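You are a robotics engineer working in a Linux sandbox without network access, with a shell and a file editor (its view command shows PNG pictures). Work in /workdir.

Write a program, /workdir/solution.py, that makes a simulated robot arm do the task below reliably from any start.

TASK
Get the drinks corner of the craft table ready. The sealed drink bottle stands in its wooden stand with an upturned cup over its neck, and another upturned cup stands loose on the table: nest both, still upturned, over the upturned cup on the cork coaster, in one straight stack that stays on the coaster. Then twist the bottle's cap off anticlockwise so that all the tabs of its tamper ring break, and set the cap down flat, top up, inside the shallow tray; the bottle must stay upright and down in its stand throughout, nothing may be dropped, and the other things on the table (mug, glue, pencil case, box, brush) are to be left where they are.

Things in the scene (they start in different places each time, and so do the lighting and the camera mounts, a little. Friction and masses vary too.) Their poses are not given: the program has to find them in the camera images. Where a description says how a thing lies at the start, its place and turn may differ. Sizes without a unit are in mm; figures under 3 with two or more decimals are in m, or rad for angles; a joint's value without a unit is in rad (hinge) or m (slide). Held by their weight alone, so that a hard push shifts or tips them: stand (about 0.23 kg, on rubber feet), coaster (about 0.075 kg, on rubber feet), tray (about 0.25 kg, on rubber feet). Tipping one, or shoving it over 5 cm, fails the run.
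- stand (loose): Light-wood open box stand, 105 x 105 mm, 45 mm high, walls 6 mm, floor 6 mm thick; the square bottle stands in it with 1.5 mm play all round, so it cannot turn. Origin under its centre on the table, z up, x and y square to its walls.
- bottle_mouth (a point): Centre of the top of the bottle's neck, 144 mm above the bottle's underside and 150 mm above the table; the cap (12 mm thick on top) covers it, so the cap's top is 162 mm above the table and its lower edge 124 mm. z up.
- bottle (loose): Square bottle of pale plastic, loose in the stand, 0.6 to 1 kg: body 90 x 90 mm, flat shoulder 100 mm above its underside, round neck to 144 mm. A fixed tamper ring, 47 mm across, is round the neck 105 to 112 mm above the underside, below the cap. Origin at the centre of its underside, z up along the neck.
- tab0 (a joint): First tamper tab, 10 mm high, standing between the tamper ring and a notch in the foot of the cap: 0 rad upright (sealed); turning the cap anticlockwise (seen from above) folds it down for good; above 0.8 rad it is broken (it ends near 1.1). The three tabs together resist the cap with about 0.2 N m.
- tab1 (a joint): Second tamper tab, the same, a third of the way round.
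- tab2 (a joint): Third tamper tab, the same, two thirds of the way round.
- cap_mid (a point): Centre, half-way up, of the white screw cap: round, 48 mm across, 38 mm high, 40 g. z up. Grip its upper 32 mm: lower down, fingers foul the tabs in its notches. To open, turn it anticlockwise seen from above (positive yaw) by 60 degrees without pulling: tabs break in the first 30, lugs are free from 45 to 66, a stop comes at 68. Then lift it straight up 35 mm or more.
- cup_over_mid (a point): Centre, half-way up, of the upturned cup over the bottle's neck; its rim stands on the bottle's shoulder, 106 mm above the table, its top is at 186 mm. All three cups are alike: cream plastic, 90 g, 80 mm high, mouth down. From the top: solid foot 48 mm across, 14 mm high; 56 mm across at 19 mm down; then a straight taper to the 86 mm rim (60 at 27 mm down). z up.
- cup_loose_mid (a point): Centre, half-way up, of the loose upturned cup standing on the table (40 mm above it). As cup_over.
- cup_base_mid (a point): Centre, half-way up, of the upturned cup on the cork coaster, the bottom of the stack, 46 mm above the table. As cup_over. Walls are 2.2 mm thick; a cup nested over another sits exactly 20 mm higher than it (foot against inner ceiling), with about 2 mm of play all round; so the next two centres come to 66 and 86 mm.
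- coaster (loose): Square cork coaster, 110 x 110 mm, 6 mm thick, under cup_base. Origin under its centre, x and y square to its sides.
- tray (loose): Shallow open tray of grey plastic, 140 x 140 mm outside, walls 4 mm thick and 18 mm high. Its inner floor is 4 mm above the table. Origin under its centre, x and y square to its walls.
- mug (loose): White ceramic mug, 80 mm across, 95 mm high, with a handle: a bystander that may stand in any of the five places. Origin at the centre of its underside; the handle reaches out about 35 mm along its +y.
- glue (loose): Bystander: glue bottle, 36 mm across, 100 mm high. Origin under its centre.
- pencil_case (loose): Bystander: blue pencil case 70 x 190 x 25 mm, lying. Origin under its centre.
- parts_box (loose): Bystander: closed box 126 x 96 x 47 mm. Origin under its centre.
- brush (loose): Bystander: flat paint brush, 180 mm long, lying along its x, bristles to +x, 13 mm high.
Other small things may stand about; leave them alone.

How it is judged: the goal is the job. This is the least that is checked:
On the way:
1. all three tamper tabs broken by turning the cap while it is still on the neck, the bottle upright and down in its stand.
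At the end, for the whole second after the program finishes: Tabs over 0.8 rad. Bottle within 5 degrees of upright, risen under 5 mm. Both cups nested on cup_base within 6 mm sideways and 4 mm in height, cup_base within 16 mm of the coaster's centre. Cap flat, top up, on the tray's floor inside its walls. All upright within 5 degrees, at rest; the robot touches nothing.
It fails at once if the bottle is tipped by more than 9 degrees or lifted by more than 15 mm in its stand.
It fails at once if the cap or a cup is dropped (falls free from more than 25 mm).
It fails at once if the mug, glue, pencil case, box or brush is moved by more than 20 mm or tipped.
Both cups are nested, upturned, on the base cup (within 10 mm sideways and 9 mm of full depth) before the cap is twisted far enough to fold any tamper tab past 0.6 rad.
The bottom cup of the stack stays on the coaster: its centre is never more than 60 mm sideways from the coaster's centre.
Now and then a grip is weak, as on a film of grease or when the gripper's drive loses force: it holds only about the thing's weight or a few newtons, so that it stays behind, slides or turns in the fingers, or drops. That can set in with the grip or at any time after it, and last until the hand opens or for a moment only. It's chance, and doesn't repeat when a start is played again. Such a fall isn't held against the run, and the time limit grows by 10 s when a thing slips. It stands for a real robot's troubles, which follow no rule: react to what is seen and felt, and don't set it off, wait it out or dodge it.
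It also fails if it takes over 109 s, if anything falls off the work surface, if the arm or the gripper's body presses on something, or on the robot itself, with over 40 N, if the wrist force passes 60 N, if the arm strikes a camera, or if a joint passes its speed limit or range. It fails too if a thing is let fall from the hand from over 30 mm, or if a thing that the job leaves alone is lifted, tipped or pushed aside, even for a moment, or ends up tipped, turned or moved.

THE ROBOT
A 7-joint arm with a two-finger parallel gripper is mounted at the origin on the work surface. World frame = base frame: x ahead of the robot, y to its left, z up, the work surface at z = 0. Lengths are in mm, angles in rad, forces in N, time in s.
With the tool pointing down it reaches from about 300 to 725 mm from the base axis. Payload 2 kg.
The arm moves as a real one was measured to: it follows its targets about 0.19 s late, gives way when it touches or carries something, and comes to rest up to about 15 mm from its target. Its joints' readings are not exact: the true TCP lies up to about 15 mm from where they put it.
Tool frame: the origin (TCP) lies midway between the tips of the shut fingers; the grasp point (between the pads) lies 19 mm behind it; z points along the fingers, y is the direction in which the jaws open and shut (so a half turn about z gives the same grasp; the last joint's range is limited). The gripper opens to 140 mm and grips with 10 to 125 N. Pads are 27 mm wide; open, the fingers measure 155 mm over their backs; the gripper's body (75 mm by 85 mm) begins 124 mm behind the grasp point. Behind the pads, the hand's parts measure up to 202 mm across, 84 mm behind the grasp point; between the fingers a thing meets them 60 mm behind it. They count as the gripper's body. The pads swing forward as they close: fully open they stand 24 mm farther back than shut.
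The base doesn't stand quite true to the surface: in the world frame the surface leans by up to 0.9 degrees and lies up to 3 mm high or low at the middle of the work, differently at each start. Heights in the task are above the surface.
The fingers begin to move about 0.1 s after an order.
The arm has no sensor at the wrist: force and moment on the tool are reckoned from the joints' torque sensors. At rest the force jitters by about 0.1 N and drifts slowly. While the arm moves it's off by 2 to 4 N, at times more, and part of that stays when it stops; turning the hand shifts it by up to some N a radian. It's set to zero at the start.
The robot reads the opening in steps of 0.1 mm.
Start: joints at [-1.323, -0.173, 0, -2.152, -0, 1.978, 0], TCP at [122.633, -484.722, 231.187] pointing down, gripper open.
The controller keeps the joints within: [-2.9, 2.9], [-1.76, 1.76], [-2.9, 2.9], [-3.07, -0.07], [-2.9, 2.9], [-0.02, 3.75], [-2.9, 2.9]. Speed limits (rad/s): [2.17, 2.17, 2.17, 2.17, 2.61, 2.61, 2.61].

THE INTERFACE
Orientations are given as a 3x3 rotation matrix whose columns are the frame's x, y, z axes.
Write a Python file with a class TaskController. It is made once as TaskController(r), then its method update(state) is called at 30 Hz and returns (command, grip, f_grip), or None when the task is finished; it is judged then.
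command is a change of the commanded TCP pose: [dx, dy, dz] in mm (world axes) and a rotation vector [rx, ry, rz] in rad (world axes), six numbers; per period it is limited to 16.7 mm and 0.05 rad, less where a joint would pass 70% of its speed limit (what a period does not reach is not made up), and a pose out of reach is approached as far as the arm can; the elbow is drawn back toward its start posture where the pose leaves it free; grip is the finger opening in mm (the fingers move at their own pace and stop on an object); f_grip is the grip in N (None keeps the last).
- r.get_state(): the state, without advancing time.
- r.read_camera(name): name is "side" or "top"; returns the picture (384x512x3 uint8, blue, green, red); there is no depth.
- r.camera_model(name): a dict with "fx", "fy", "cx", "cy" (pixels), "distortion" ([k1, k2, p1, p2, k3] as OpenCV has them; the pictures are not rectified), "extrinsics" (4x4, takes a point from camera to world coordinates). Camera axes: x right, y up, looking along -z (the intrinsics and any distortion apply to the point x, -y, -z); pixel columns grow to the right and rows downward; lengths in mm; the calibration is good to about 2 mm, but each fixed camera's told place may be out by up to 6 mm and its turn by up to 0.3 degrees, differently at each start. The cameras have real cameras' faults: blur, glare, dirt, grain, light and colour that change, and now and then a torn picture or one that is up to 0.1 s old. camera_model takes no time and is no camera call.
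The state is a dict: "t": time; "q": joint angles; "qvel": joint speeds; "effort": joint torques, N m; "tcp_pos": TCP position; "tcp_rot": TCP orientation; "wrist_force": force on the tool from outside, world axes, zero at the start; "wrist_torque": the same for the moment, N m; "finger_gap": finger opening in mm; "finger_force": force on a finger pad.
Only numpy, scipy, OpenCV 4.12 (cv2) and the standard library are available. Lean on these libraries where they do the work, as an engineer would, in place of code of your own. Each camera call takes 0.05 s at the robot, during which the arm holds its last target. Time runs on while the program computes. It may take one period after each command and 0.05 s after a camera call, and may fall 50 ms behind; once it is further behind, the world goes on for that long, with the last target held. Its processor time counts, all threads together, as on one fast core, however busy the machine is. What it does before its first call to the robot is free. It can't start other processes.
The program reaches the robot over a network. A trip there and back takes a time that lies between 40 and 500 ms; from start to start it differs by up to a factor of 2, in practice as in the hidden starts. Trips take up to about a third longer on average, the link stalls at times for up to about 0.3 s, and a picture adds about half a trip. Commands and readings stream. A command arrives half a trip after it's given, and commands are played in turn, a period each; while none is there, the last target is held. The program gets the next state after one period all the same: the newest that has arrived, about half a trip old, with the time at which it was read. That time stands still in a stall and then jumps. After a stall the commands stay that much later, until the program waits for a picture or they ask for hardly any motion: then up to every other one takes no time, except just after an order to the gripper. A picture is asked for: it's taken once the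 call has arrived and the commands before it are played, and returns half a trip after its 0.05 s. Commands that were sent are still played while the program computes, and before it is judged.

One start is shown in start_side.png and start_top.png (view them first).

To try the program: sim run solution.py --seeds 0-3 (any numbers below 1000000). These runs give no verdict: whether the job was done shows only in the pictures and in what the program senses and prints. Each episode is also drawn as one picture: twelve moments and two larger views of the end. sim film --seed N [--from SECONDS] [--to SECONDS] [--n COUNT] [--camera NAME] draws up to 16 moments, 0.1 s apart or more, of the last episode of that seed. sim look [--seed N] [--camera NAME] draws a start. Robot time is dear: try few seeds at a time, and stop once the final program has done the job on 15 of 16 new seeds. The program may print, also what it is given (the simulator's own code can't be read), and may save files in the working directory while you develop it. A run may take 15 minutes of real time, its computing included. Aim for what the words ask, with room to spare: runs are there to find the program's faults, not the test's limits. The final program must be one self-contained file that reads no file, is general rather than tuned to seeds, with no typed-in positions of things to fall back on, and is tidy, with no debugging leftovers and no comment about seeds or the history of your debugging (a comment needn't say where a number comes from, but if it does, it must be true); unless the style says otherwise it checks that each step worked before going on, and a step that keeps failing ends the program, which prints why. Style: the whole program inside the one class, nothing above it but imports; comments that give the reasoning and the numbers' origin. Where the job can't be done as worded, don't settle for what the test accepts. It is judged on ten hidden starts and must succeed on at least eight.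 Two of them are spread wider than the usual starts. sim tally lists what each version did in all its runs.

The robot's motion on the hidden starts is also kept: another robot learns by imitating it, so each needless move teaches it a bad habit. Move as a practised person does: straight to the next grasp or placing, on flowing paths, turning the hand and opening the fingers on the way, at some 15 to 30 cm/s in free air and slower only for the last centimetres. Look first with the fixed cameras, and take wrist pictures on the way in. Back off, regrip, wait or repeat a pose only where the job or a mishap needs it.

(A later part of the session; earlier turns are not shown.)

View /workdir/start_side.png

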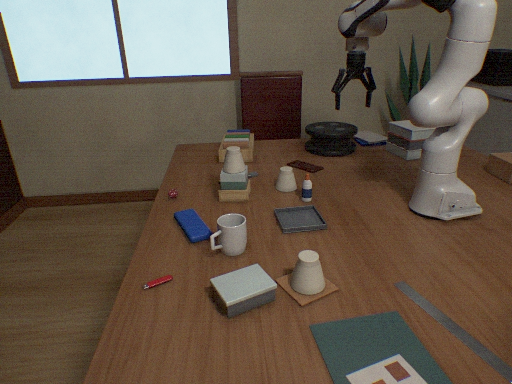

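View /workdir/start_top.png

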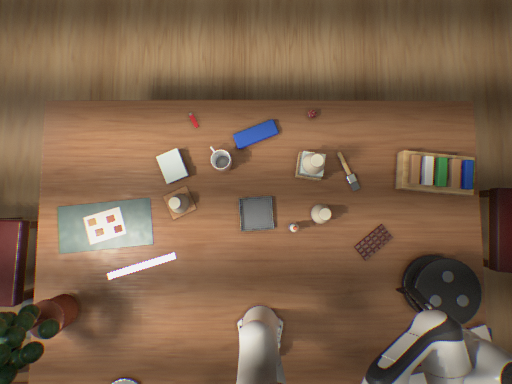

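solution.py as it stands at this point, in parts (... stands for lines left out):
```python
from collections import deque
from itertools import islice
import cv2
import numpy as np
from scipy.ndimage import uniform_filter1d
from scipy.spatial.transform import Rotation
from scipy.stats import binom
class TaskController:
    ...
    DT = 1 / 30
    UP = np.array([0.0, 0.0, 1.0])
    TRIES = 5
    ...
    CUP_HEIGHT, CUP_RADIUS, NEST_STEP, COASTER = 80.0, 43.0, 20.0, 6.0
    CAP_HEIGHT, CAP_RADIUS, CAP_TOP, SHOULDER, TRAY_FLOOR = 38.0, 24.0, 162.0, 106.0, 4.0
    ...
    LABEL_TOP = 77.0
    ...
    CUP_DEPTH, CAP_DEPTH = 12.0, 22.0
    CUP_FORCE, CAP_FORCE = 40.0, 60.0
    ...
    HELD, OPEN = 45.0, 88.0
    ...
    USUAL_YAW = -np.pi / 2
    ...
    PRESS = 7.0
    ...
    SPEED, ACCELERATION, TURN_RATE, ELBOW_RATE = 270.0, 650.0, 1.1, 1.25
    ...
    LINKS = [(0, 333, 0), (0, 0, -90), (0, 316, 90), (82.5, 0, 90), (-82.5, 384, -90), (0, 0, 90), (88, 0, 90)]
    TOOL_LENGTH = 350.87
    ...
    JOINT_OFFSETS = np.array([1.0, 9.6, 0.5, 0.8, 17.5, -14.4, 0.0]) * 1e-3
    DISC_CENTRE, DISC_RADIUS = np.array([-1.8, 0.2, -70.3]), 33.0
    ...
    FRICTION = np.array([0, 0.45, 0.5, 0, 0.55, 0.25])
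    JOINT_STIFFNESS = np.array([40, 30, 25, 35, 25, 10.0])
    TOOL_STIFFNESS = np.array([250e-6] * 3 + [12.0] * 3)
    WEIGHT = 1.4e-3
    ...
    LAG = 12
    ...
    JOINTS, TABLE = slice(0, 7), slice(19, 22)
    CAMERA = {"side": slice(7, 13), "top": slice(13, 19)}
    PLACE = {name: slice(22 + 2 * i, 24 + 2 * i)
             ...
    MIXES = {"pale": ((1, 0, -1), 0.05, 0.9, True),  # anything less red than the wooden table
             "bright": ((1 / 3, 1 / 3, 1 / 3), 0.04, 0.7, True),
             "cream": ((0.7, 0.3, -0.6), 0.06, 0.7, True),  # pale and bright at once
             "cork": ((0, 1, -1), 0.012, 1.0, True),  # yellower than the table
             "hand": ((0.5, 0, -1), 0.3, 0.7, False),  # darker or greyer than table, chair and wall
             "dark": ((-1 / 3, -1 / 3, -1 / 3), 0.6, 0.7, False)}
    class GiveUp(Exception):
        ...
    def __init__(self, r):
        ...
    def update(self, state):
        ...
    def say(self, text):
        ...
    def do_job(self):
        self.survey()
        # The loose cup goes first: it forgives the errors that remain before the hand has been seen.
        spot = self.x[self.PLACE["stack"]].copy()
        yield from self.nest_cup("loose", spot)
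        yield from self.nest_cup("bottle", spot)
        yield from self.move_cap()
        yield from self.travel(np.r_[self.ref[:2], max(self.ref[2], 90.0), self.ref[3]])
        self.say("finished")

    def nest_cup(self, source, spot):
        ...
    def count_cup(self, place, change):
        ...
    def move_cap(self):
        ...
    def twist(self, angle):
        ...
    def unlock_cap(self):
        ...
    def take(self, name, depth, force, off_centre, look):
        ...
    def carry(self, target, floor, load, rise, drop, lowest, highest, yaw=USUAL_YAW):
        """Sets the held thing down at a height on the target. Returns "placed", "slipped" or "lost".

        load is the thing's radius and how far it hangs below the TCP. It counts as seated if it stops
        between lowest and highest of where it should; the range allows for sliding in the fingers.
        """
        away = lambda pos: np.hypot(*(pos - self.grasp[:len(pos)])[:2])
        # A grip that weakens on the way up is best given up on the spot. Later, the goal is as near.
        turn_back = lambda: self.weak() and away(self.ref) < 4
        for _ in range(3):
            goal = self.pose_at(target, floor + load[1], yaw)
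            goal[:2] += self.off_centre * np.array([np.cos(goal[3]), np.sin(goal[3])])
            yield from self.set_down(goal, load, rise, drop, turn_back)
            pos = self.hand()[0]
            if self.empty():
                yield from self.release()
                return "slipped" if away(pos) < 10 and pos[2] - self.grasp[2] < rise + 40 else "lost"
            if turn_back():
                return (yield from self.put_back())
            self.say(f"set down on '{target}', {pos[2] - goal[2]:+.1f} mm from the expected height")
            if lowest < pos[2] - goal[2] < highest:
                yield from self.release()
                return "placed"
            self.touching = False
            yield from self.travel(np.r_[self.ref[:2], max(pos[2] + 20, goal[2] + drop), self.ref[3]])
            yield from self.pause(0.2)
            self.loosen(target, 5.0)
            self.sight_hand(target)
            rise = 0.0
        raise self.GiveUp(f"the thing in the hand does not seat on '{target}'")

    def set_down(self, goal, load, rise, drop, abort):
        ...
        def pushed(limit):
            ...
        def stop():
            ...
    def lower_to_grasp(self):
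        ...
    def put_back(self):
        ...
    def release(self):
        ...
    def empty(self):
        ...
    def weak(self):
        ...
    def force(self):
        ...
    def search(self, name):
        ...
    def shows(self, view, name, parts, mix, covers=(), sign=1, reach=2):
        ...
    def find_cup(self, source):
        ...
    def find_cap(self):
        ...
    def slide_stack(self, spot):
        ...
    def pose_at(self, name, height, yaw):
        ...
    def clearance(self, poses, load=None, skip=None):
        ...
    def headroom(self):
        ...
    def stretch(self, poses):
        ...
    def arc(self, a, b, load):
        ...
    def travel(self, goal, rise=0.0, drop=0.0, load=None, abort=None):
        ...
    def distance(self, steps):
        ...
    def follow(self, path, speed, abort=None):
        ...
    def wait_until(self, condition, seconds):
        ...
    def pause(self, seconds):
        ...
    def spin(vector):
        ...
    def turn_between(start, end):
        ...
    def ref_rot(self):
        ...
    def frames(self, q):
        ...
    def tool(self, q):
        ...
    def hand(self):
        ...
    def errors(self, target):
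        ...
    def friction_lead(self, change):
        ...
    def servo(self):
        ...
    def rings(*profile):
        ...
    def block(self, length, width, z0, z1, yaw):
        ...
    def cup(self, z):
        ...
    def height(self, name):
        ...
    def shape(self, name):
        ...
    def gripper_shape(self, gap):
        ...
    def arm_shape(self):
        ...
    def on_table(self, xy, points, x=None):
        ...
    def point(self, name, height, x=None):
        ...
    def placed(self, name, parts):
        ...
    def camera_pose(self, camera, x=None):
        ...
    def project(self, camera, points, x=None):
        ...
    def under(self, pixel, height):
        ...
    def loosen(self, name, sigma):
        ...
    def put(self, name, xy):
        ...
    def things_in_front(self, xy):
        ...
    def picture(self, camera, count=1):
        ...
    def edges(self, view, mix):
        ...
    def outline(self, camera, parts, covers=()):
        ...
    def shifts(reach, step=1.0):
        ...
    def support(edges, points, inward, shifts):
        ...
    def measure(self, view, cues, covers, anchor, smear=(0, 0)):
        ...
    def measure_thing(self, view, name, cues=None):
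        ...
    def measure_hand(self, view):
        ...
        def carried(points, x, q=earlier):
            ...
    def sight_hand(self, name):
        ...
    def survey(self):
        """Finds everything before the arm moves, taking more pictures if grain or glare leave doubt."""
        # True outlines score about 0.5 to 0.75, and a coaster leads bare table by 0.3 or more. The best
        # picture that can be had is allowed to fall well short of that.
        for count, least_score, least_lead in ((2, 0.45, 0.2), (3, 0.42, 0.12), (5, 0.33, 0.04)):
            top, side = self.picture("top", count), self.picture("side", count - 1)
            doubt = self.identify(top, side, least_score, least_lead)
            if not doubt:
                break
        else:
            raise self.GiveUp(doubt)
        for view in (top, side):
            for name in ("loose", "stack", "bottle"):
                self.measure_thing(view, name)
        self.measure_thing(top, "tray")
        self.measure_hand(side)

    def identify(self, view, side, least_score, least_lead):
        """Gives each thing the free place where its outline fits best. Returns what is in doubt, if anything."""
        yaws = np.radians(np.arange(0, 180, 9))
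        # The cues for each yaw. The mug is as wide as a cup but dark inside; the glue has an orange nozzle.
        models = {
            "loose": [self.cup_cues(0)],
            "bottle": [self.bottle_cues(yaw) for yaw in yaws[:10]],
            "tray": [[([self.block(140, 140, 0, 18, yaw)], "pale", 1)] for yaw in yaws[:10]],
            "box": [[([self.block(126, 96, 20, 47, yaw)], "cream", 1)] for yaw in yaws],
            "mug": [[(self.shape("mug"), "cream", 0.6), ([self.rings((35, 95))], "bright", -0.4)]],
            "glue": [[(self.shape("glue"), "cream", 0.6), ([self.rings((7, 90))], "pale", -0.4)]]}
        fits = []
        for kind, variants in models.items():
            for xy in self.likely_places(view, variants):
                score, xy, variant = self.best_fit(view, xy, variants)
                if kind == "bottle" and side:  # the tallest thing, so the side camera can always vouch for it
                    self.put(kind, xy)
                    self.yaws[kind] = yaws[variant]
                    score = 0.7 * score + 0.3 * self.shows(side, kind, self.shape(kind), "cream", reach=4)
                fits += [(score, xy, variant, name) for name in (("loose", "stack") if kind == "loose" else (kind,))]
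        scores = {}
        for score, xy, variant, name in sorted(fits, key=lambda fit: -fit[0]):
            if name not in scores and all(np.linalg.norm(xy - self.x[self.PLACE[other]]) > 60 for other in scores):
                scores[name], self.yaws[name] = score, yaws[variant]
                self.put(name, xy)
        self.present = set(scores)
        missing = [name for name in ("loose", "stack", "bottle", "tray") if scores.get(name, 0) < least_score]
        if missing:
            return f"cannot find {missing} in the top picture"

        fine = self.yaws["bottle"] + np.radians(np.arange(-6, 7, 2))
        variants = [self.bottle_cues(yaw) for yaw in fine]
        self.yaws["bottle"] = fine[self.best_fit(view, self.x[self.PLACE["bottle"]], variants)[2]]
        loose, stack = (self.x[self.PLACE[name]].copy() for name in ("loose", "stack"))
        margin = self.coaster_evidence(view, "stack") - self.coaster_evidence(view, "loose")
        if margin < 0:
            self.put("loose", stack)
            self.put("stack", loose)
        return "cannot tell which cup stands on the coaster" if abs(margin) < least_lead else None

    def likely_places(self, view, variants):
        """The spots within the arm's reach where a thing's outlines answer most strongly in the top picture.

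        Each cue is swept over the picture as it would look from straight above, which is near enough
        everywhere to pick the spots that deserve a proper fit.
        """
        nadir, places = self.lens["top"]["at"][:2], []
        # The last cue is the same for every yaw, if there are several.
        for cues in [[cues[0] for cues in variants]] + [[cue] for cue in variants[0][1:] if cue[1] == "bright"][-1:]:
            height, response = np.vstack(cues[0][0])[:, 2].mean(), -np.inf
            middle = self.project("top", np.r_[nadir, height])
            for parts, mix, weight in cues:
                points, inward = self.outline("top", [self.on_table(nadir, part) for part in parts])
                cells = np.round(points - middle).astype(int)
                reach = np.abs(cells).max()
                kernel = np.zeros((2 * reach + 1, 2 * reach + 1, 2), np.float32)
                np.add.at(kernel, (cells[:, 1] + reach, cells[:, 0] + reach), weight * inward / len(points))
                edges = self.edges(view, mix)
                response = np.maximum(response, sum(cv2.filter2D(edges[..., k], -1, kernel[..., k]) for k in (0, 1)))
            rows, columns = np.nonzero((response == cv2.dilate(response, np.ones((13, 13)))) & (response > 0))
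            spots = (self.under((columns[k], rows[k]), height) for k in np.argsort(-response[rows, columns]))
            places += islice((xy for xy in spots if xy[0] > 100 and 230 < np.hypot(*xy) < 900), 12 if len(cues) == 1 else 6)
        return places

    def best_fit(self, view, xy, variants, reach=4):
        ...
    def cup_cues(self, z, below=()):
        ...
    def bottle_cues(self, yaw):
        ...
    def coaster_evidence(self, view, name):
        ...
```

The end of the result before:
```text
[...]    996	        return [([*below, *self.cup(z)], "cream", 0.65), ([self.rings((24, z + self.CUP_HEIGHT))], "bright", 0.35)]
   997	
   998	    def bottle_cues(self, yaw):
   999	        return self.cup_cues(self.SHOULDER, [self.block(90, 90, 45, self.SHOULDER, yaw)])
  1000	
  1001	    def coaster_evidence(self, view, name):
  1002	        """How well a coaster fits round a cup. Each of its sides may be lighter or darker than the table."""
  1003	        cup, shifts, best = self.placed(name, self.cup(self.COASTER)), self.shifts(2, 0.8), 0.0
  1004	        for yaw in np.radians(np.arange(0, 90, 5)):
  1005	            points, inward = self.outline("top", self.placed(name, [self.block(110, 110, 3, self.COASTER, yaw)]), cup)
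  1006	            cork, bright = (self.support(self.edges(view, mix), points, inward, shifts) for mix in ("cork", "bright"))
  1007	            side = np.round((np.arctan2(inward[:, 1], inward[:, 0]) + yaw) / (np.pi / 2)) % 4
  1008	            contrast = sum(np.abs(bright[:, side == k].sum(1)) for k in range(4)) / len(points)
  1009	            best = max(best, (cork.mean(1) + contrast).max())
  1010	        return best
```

```bash
cd /workdir && sed -n 254,286p solution.py; echo ......; sed -n 762,792p solution.py; cat mk.py; cat drop.py; cat off4.py
```

```text
    # ---------------------------------------------------------------------------- gripping and placing

    def take(self, name, depth, force, off_centre, look):
        """Grips the top of a thing. Returns "held", "slipped", "badly gripped" or "lost" (nothing there).

        The thing may be off_centre across the 27 mm pads: a cup does not mind, but the cap has to turn
        about the tool's axis. With look, the hand stops just above it to be measured.
        """
        top = self.height(name)
        again = np.hypot(*(self.point(name, top) - self.ref[:3])[:2]) < 40
        yaw = self.pose_at(name, top - depth, self.ref[3] if again else self.USUAL_YAW)[3]
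        self.opening, self.grip_force = self.OPEN, force
        if look:
            yield from self.travel(np.r_[self.point(name, top + 16), yaw], self.headroom(), 6.0)
            yield from self.pause(0.2)
            self.sight_hand(name)
            yield from self.follow(np.linspace(self.ref, np.r_[self.point(name, top - depth), yaw], 20), 90.0)
        else:
            yield from self.travel(np.r_[self.point(name, top - depth), yaw], self.headroom(), depth + 12)
        self.opening = self.HELD + 27
        error = lambda: (self.hand()[0] - self.ref[:3]) @ self.ref_rot()
        if not (yield from self.wait_until(lambda: np.linalg.norm(error()) < 10, 3.0)):
            raise self.GiveUp(f"the hand does not get to '{name}'")
        yield from self.wait_until(lambda: np.all(np.abs(error()) < [off_centre, 2.5, 2.5]), 1.0)
        self.unloaded = np.mean(self.forces)
        self.touching = True
        while self.opening > self.HELD - 10:  # half the fingers' own pace, so that they do not knock
            self.opening -= 4.0
            yield
        self.opening = 0.0
        yield
        # The arm waits for the fingers anyway, so this picture costs next to no time.
        view = self.picture("top")
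......

    # ------------------------------------------------------------------------------------ matching outlines

    def picture(self, camera, count=1):
        """The rectified mean of some pictures, with the state that came with the last."""
        frames = [self.r.read_camera(camera) for _ in range(count)]
        self.state = self.r.get_state()
        image = cv2.remap(np.mean(frames, axis=0, dtype=np.float32), *self.lens[camera]["maps"], cv2.INTER_LINEAR,
                          borderMode=cv2.BORDER_REPLICATE)
        return {"camera": camera, "image": image, "state": self.state}

    def edges(self, view, mix):
        """Gradient of a colour mix, its length squashed to under 1 so that no single edge dominates."""
        if mix not in view:
            weights, half_edge, blur, logarithmic = self.MIXES[mix]
            levels = cv2.log(view["image"] + 12) if logarithmic else cv2.sqrt(view["image"])
            field = cv2.GaussianBlur(cv2.transform(levels, np.array([weights], np.float32)), (0, 0), blur)
            gx, gy = (cv2.Sobel(field, cv2.CV_32F, *order, scale=1 / 8) for order in ((1, 0), (0, 1)))
            size = cv2.magnitude(gx, gy) + half_edge
            view[mix] = cv2.merge([gx / size, gy / size])
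        return view[mix]

    def outline(self, camera, parts, covers=()):
        """Points, a pixel apart, and inward normals of a shape's silhouette, except behind the covers."""
        hulls = []
        for part in [*parts, *covers]:
            corners = cv2.convexHull(self.project(camera, part).astype(np.float32))[:, 0].astype(float)
            sides = np.roll(corners, -1, axis=0) - corners
            lengths = np.linalg.norm(sides, axis=1) + 1e-9
            hulls.append((corners, sides, lengths, sides[:, ::-1] * [-1, 1] / lengths[:, None]))
        samples = []
import sys
def inst():
    s=open('solution.py').read()
    s=s.replace("        if support.mean() < 0.25 or","        self.note=(camera,cues[0][1],len(inward),round(float(support.mean()),2),shift,round(float(surprise),1)); self.lastH=(H,S-spread,expected+shift,anchor)\n        if support.mean() < 0.25 or")
    s=s.replace("        self.present = set(scores)\n","        self.present = set(scores); self.scores=scores; self.fits=fits\n").replace("        if margin < 0:","        self.margin=margin\n        if margin < 0:")
    return s
open('inst.py','w').write(inst())
t=open('devtail.py').read().replace("s.turn_to(s.hand()[1])","s.errors(s.ref)[1][3:]")
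open('dev.py','w').write(inst()+t+(open(sys.argv[1]).read() if len(sys.argv)>1 else ''))

Log=TaskController
class TaskController(Log):
    # test only: lets go in mid-air once for a cup and once for the cap
    def __init__(s,r):
        Log.__init__(s,r); s.rng=np.random.default_rng(int(s.lens['top']['at'][0]*1000)); s.plan={('stack',int(s.rng.integers(1,3))):s.rng.uniform(.1,.9),('tray',3):s.rng.uniform(.1,.9)}; s.seg=None; s.k=0
    def set_down(s,goal,load,*a):
        key=('tray' if load[0]<30 else 'stack',s.stacked); s.seg=(key,s.ref[:2].copy(),goal[:2].copy())
        yield from Log.set_down(s,goal,load,*a); s.seg=None
    def update(s,st):
        o=Log.update(s,st)
        if o is None: return o
        if s.seg and s.seg[0] in s.plan:
            key,a,b=s.seg; f=np.linalg.norm(s.hand()[0][:2]-a)/np.linalg.norm(b-a)
            if f>s.plan[key]-.2 and np.linalg.norm(s.ref[:2]-a)/np.linalg.norm(b-a)>s.plan[key]: s.say('TEST drop %s %.2f z %.0f'%(key,s.plan.pop(key),s.ref[2])); s.k=4
        if s.k: s.k-=1; return o[0],51.,o[2]
        return o
from util import *
import time,glob,os
from inst import TaskController as T
from multiprocessing import Pool
class R:
    def __init__(s,d): s.d=d; s.k={'top':0,'side':0}
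    def get_state(s): return s.d['state']
    def camera_model(s,n): return s.d[n+'_m']
    def read_camera(s,n): s.k[n]+=1; return s.d[n][(s.k[n]-1)%len(s.d[n])]
d=pickle.load(open('data/c004.pkl','rb'))
def one(s):
    d['top']=[cv2.imread(f'looks/{s}_top.png')]; c=T(R(d)); t=time.time(); why=c.identify(c.picture('top'),None,.1,.1); t=time.time()-t
    N=('loose','stack','bottle','tray','mug','glue','box'); xy={n:c.x[c.PLACE[n]] for n in N}
    riv=[max(f[0] for f in c.fits if f[3]==n and all(np.linalg.norm(f[1]-xy[m])>60 for m in (N[:2] if n in N[:2] else [n]))) for n in N]
    return [c.scores[n] for n in N]+riv+[abs(c.margin),t], np.array([xy[n] for n in N])
if __name__=='__main__':
    n=len(glob.glob('looks/*_top.png')); o=Pool(4).map(one,range(n)); A=np.array([a[0] for a in o]); np.save('xy.npy',[a[1] for a in o])
    print('min',A[:,:7].min(0),'gap',(A[:,:7]-A[:,7:14]).min(0),(A[:,:7]-A[:,7:14]).argmin(0),'cork',np.sort(A[:,14])[:5],'t',A[:,15].mean())
```

```bash
cd /workdir && cp solution.py sol_prev.py && python3 - <<'E'
s=open('solution.py').read()
def rep(a,b):
    global s
    assert s.count(a)==1,a
    s=s.replace(a,b)
rep('''        # The last cue is the same for every yaw, if there are several.
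        for cues in [[cues[0] for cues in variants]] + [[cue] for cue in variants[0][1:] if cue[1] == "bright"][-1:]:
''','''        # One sweep takes the silhouettes at all yaws; a round top that is bright or dark gets its own.
        silhouettes = [cues[0] for cues in variants]
        round_tops = [[cue] for cue in variants[0][1:] if cue[1] == "bright"]
        for cues in [silhouettes, *round_tops]:
''')
rep('''            places += islice((xy for xy in spots if xy[0] > 100 and 230 < np.hypot(*xy) < 900), 12 if len(cues) == 1 else 6)
''','''            count = 12 if len(cues) == 1 else 6  # fewer where each spot has to be fitted at every yaw
            places += islice((xy for xy in spots if xy[0] > 100 and 230 < np.hypot(*xy) < 900), count)
''')
rep('''if kind == "bottle" and side:  #''','''if kind == "bottle":  #''')
i,j=s.index('    def identify('),s.index('    def likely_places(')
s=s[:i]+s[i:j].replace('(self, view, side','(self, top, side').replace('(view, ','(top, ')+s[j:]
rep('''        # The loose cup goes first: it forgives the errors that remain before the hand has been seen.
        spot = self.x[self.PLACE["stack"]].copy()
''','''        spot = self.x[self.PLACE["stack"]].copy()
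        # The loose cup goes first: it forgives the errors that remain before the hand has been seen.
''')
rep('''        # True outlines score about 0.5 to 0.75, and a coaster leads bare table by 0.3 or more. The best
        # picture that can be had is allowed to fall well short of that.''','''        # True outlines mostly score 0.5 to 0.75, and a coaster mostly leads bare table by 0.3 or more. The
        # best picture that can be had is allowed to fall well short of that.''')
rep('''        away = lambda pos: np.hypot(*(pos - self.grasp[:len(pos)])[:2])
''','''        away = lambda pos: np.linalg.norm(pos[:2] - self.grasp[:2])
''')
open('solution.py','w').write(s)
E
awk 'length>120' solution.py; python3 -m pyflakes solution.py 2>&1 | head; sed -n '/def identify/,/def likely_places/p' solution.py; python3 mk.py drop.py; sim run dev.py --seeds 14
```

```text
    def identify(self, top, side, least_score, least_lead):
        """Gives each thing the free place where its outline fits best. Returns what is in doubt, if anything."""
        yaws = np.radians(np.arange(0, 180, 9))
        # The cues for each yaw. The mug is as wide as a cup but dark inside; the glue has an orange nozzle.
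        models = {
            "loose": [self.cup_cues(0)],
            "bottle": [self.bottle_cues(yaw) for yaw in yaws[:10]],
            "tray": [[([self.block(140, 140, 0, 18, yaw)], "pale", 1)] for yaw in yaws[:10]],
            "box": [[([self.block(126, 96, 20, 47, yaw)], "cream", 1)] for yaw in yaws],
            "mug": [[(self.shape("mug"), "cream", 0.6), ([self.rings((35, 95))], "bright", -0.4)]],
            "glue": [[(self.shape("glue"), "cream", 0.6), ([self.rings((7, 90))], "pale", -0.4)]]}
        fits = []
        for kind, variants in models.items():
            for xy in self.likely_places(top, variants):
                score, xy, variant = self.best_fit(top, xy, variants)
                if kind == "bottle":  # the tallest thing, so the side camera can always vouch for it
                    self.put(kind, xy)
                    self.yaws[kind] = yaws[variant]
                    score = 0.7 * score + 0.3 * self.shows(side, kind, self.shape(kind), "cream", reach=4)
                fits += [(score, xy, variant, name) for name in (("loose", "stack") if kind == "loose" else (kind,))]
        scores = {}
        for score, xy, variant, name in sorted(fits, key=lambda fit: -fit[0]):
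            if name not in scores and all(np.linalg.norm(xy - self.x[self.PLACE[other]]) > 60 for other in scores):
                scores[name], self.yaws[name] = score, yaws[variant]
                self.put(name, xy)
        self.present = set(scores)
        missing = [name for name in ("loose", "stack", "bottle", "tray") if scores.get(name, 0) < least_score]
        if missing:
            return f"cannot find {missing} in the top picture"

        fine = self.yaws["bottle"] + np.radians(np.arange(-6, 7, 2))
        variants = [self.bottle_cues(yaw) for yaw in fine]
        self.yaws["bottle"] = fine[self.best_fit(top, self.x[self.PLACE["bottle"]], variants)[2]]
        loose, stack = (self.x[self.PLACE[name]].copy() for name in ("loose", "stack"))
        margin = self.coaster_evidence(top, "stack") - self.coaster_evidence(top, "loose")
        if margin < 0:
            self.put("loose", stack)
            self.put("stack", loose)
        return "cannot tell which cup stands on the coaster" if abs(margin) < least_lead else None

    def likely_places(self, view, variants):
seed 14: ran (54.98 s, 1.61 s of it while the program computed)
  peaks (forces smoothed over 0.04 s; joint_speed as a share of its limit): {'wrist_N': 12.1, 'joint_speed': 0.42}
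  printed:
      5.9 s  grip at 'loose': 45.1 mm, 40 N
     10.3 s  set down on 'stack', +0.8 mm from the expected height
     13.6 s  grip at 'bottle': 45.0 mm, 40 N
     14.9 s  TEST drop ('stack', 2) 0.41 z 249
     15.8 s  cup lost
     26.4 s  grip at 'loose': 26.7 mm, 14 N
     26.9 s  cup lost
     37.1 s  grip at 'loose': 22.9 mm, 35 N
     37.6 s  cup lost
     48.0 s  grip at 'stack': 26.1 mm, 0 N
     48.5 s  cup lost
     52.9 s  stopped: the lost cup stands nowhere; it must have toppled, and I cannot right it
    log runs/62169_0.pkl
seed 14 drawn, picture: /workdir/pics/film_45_14.png
1 run
```

View /workdir/pics/film_45_14.png

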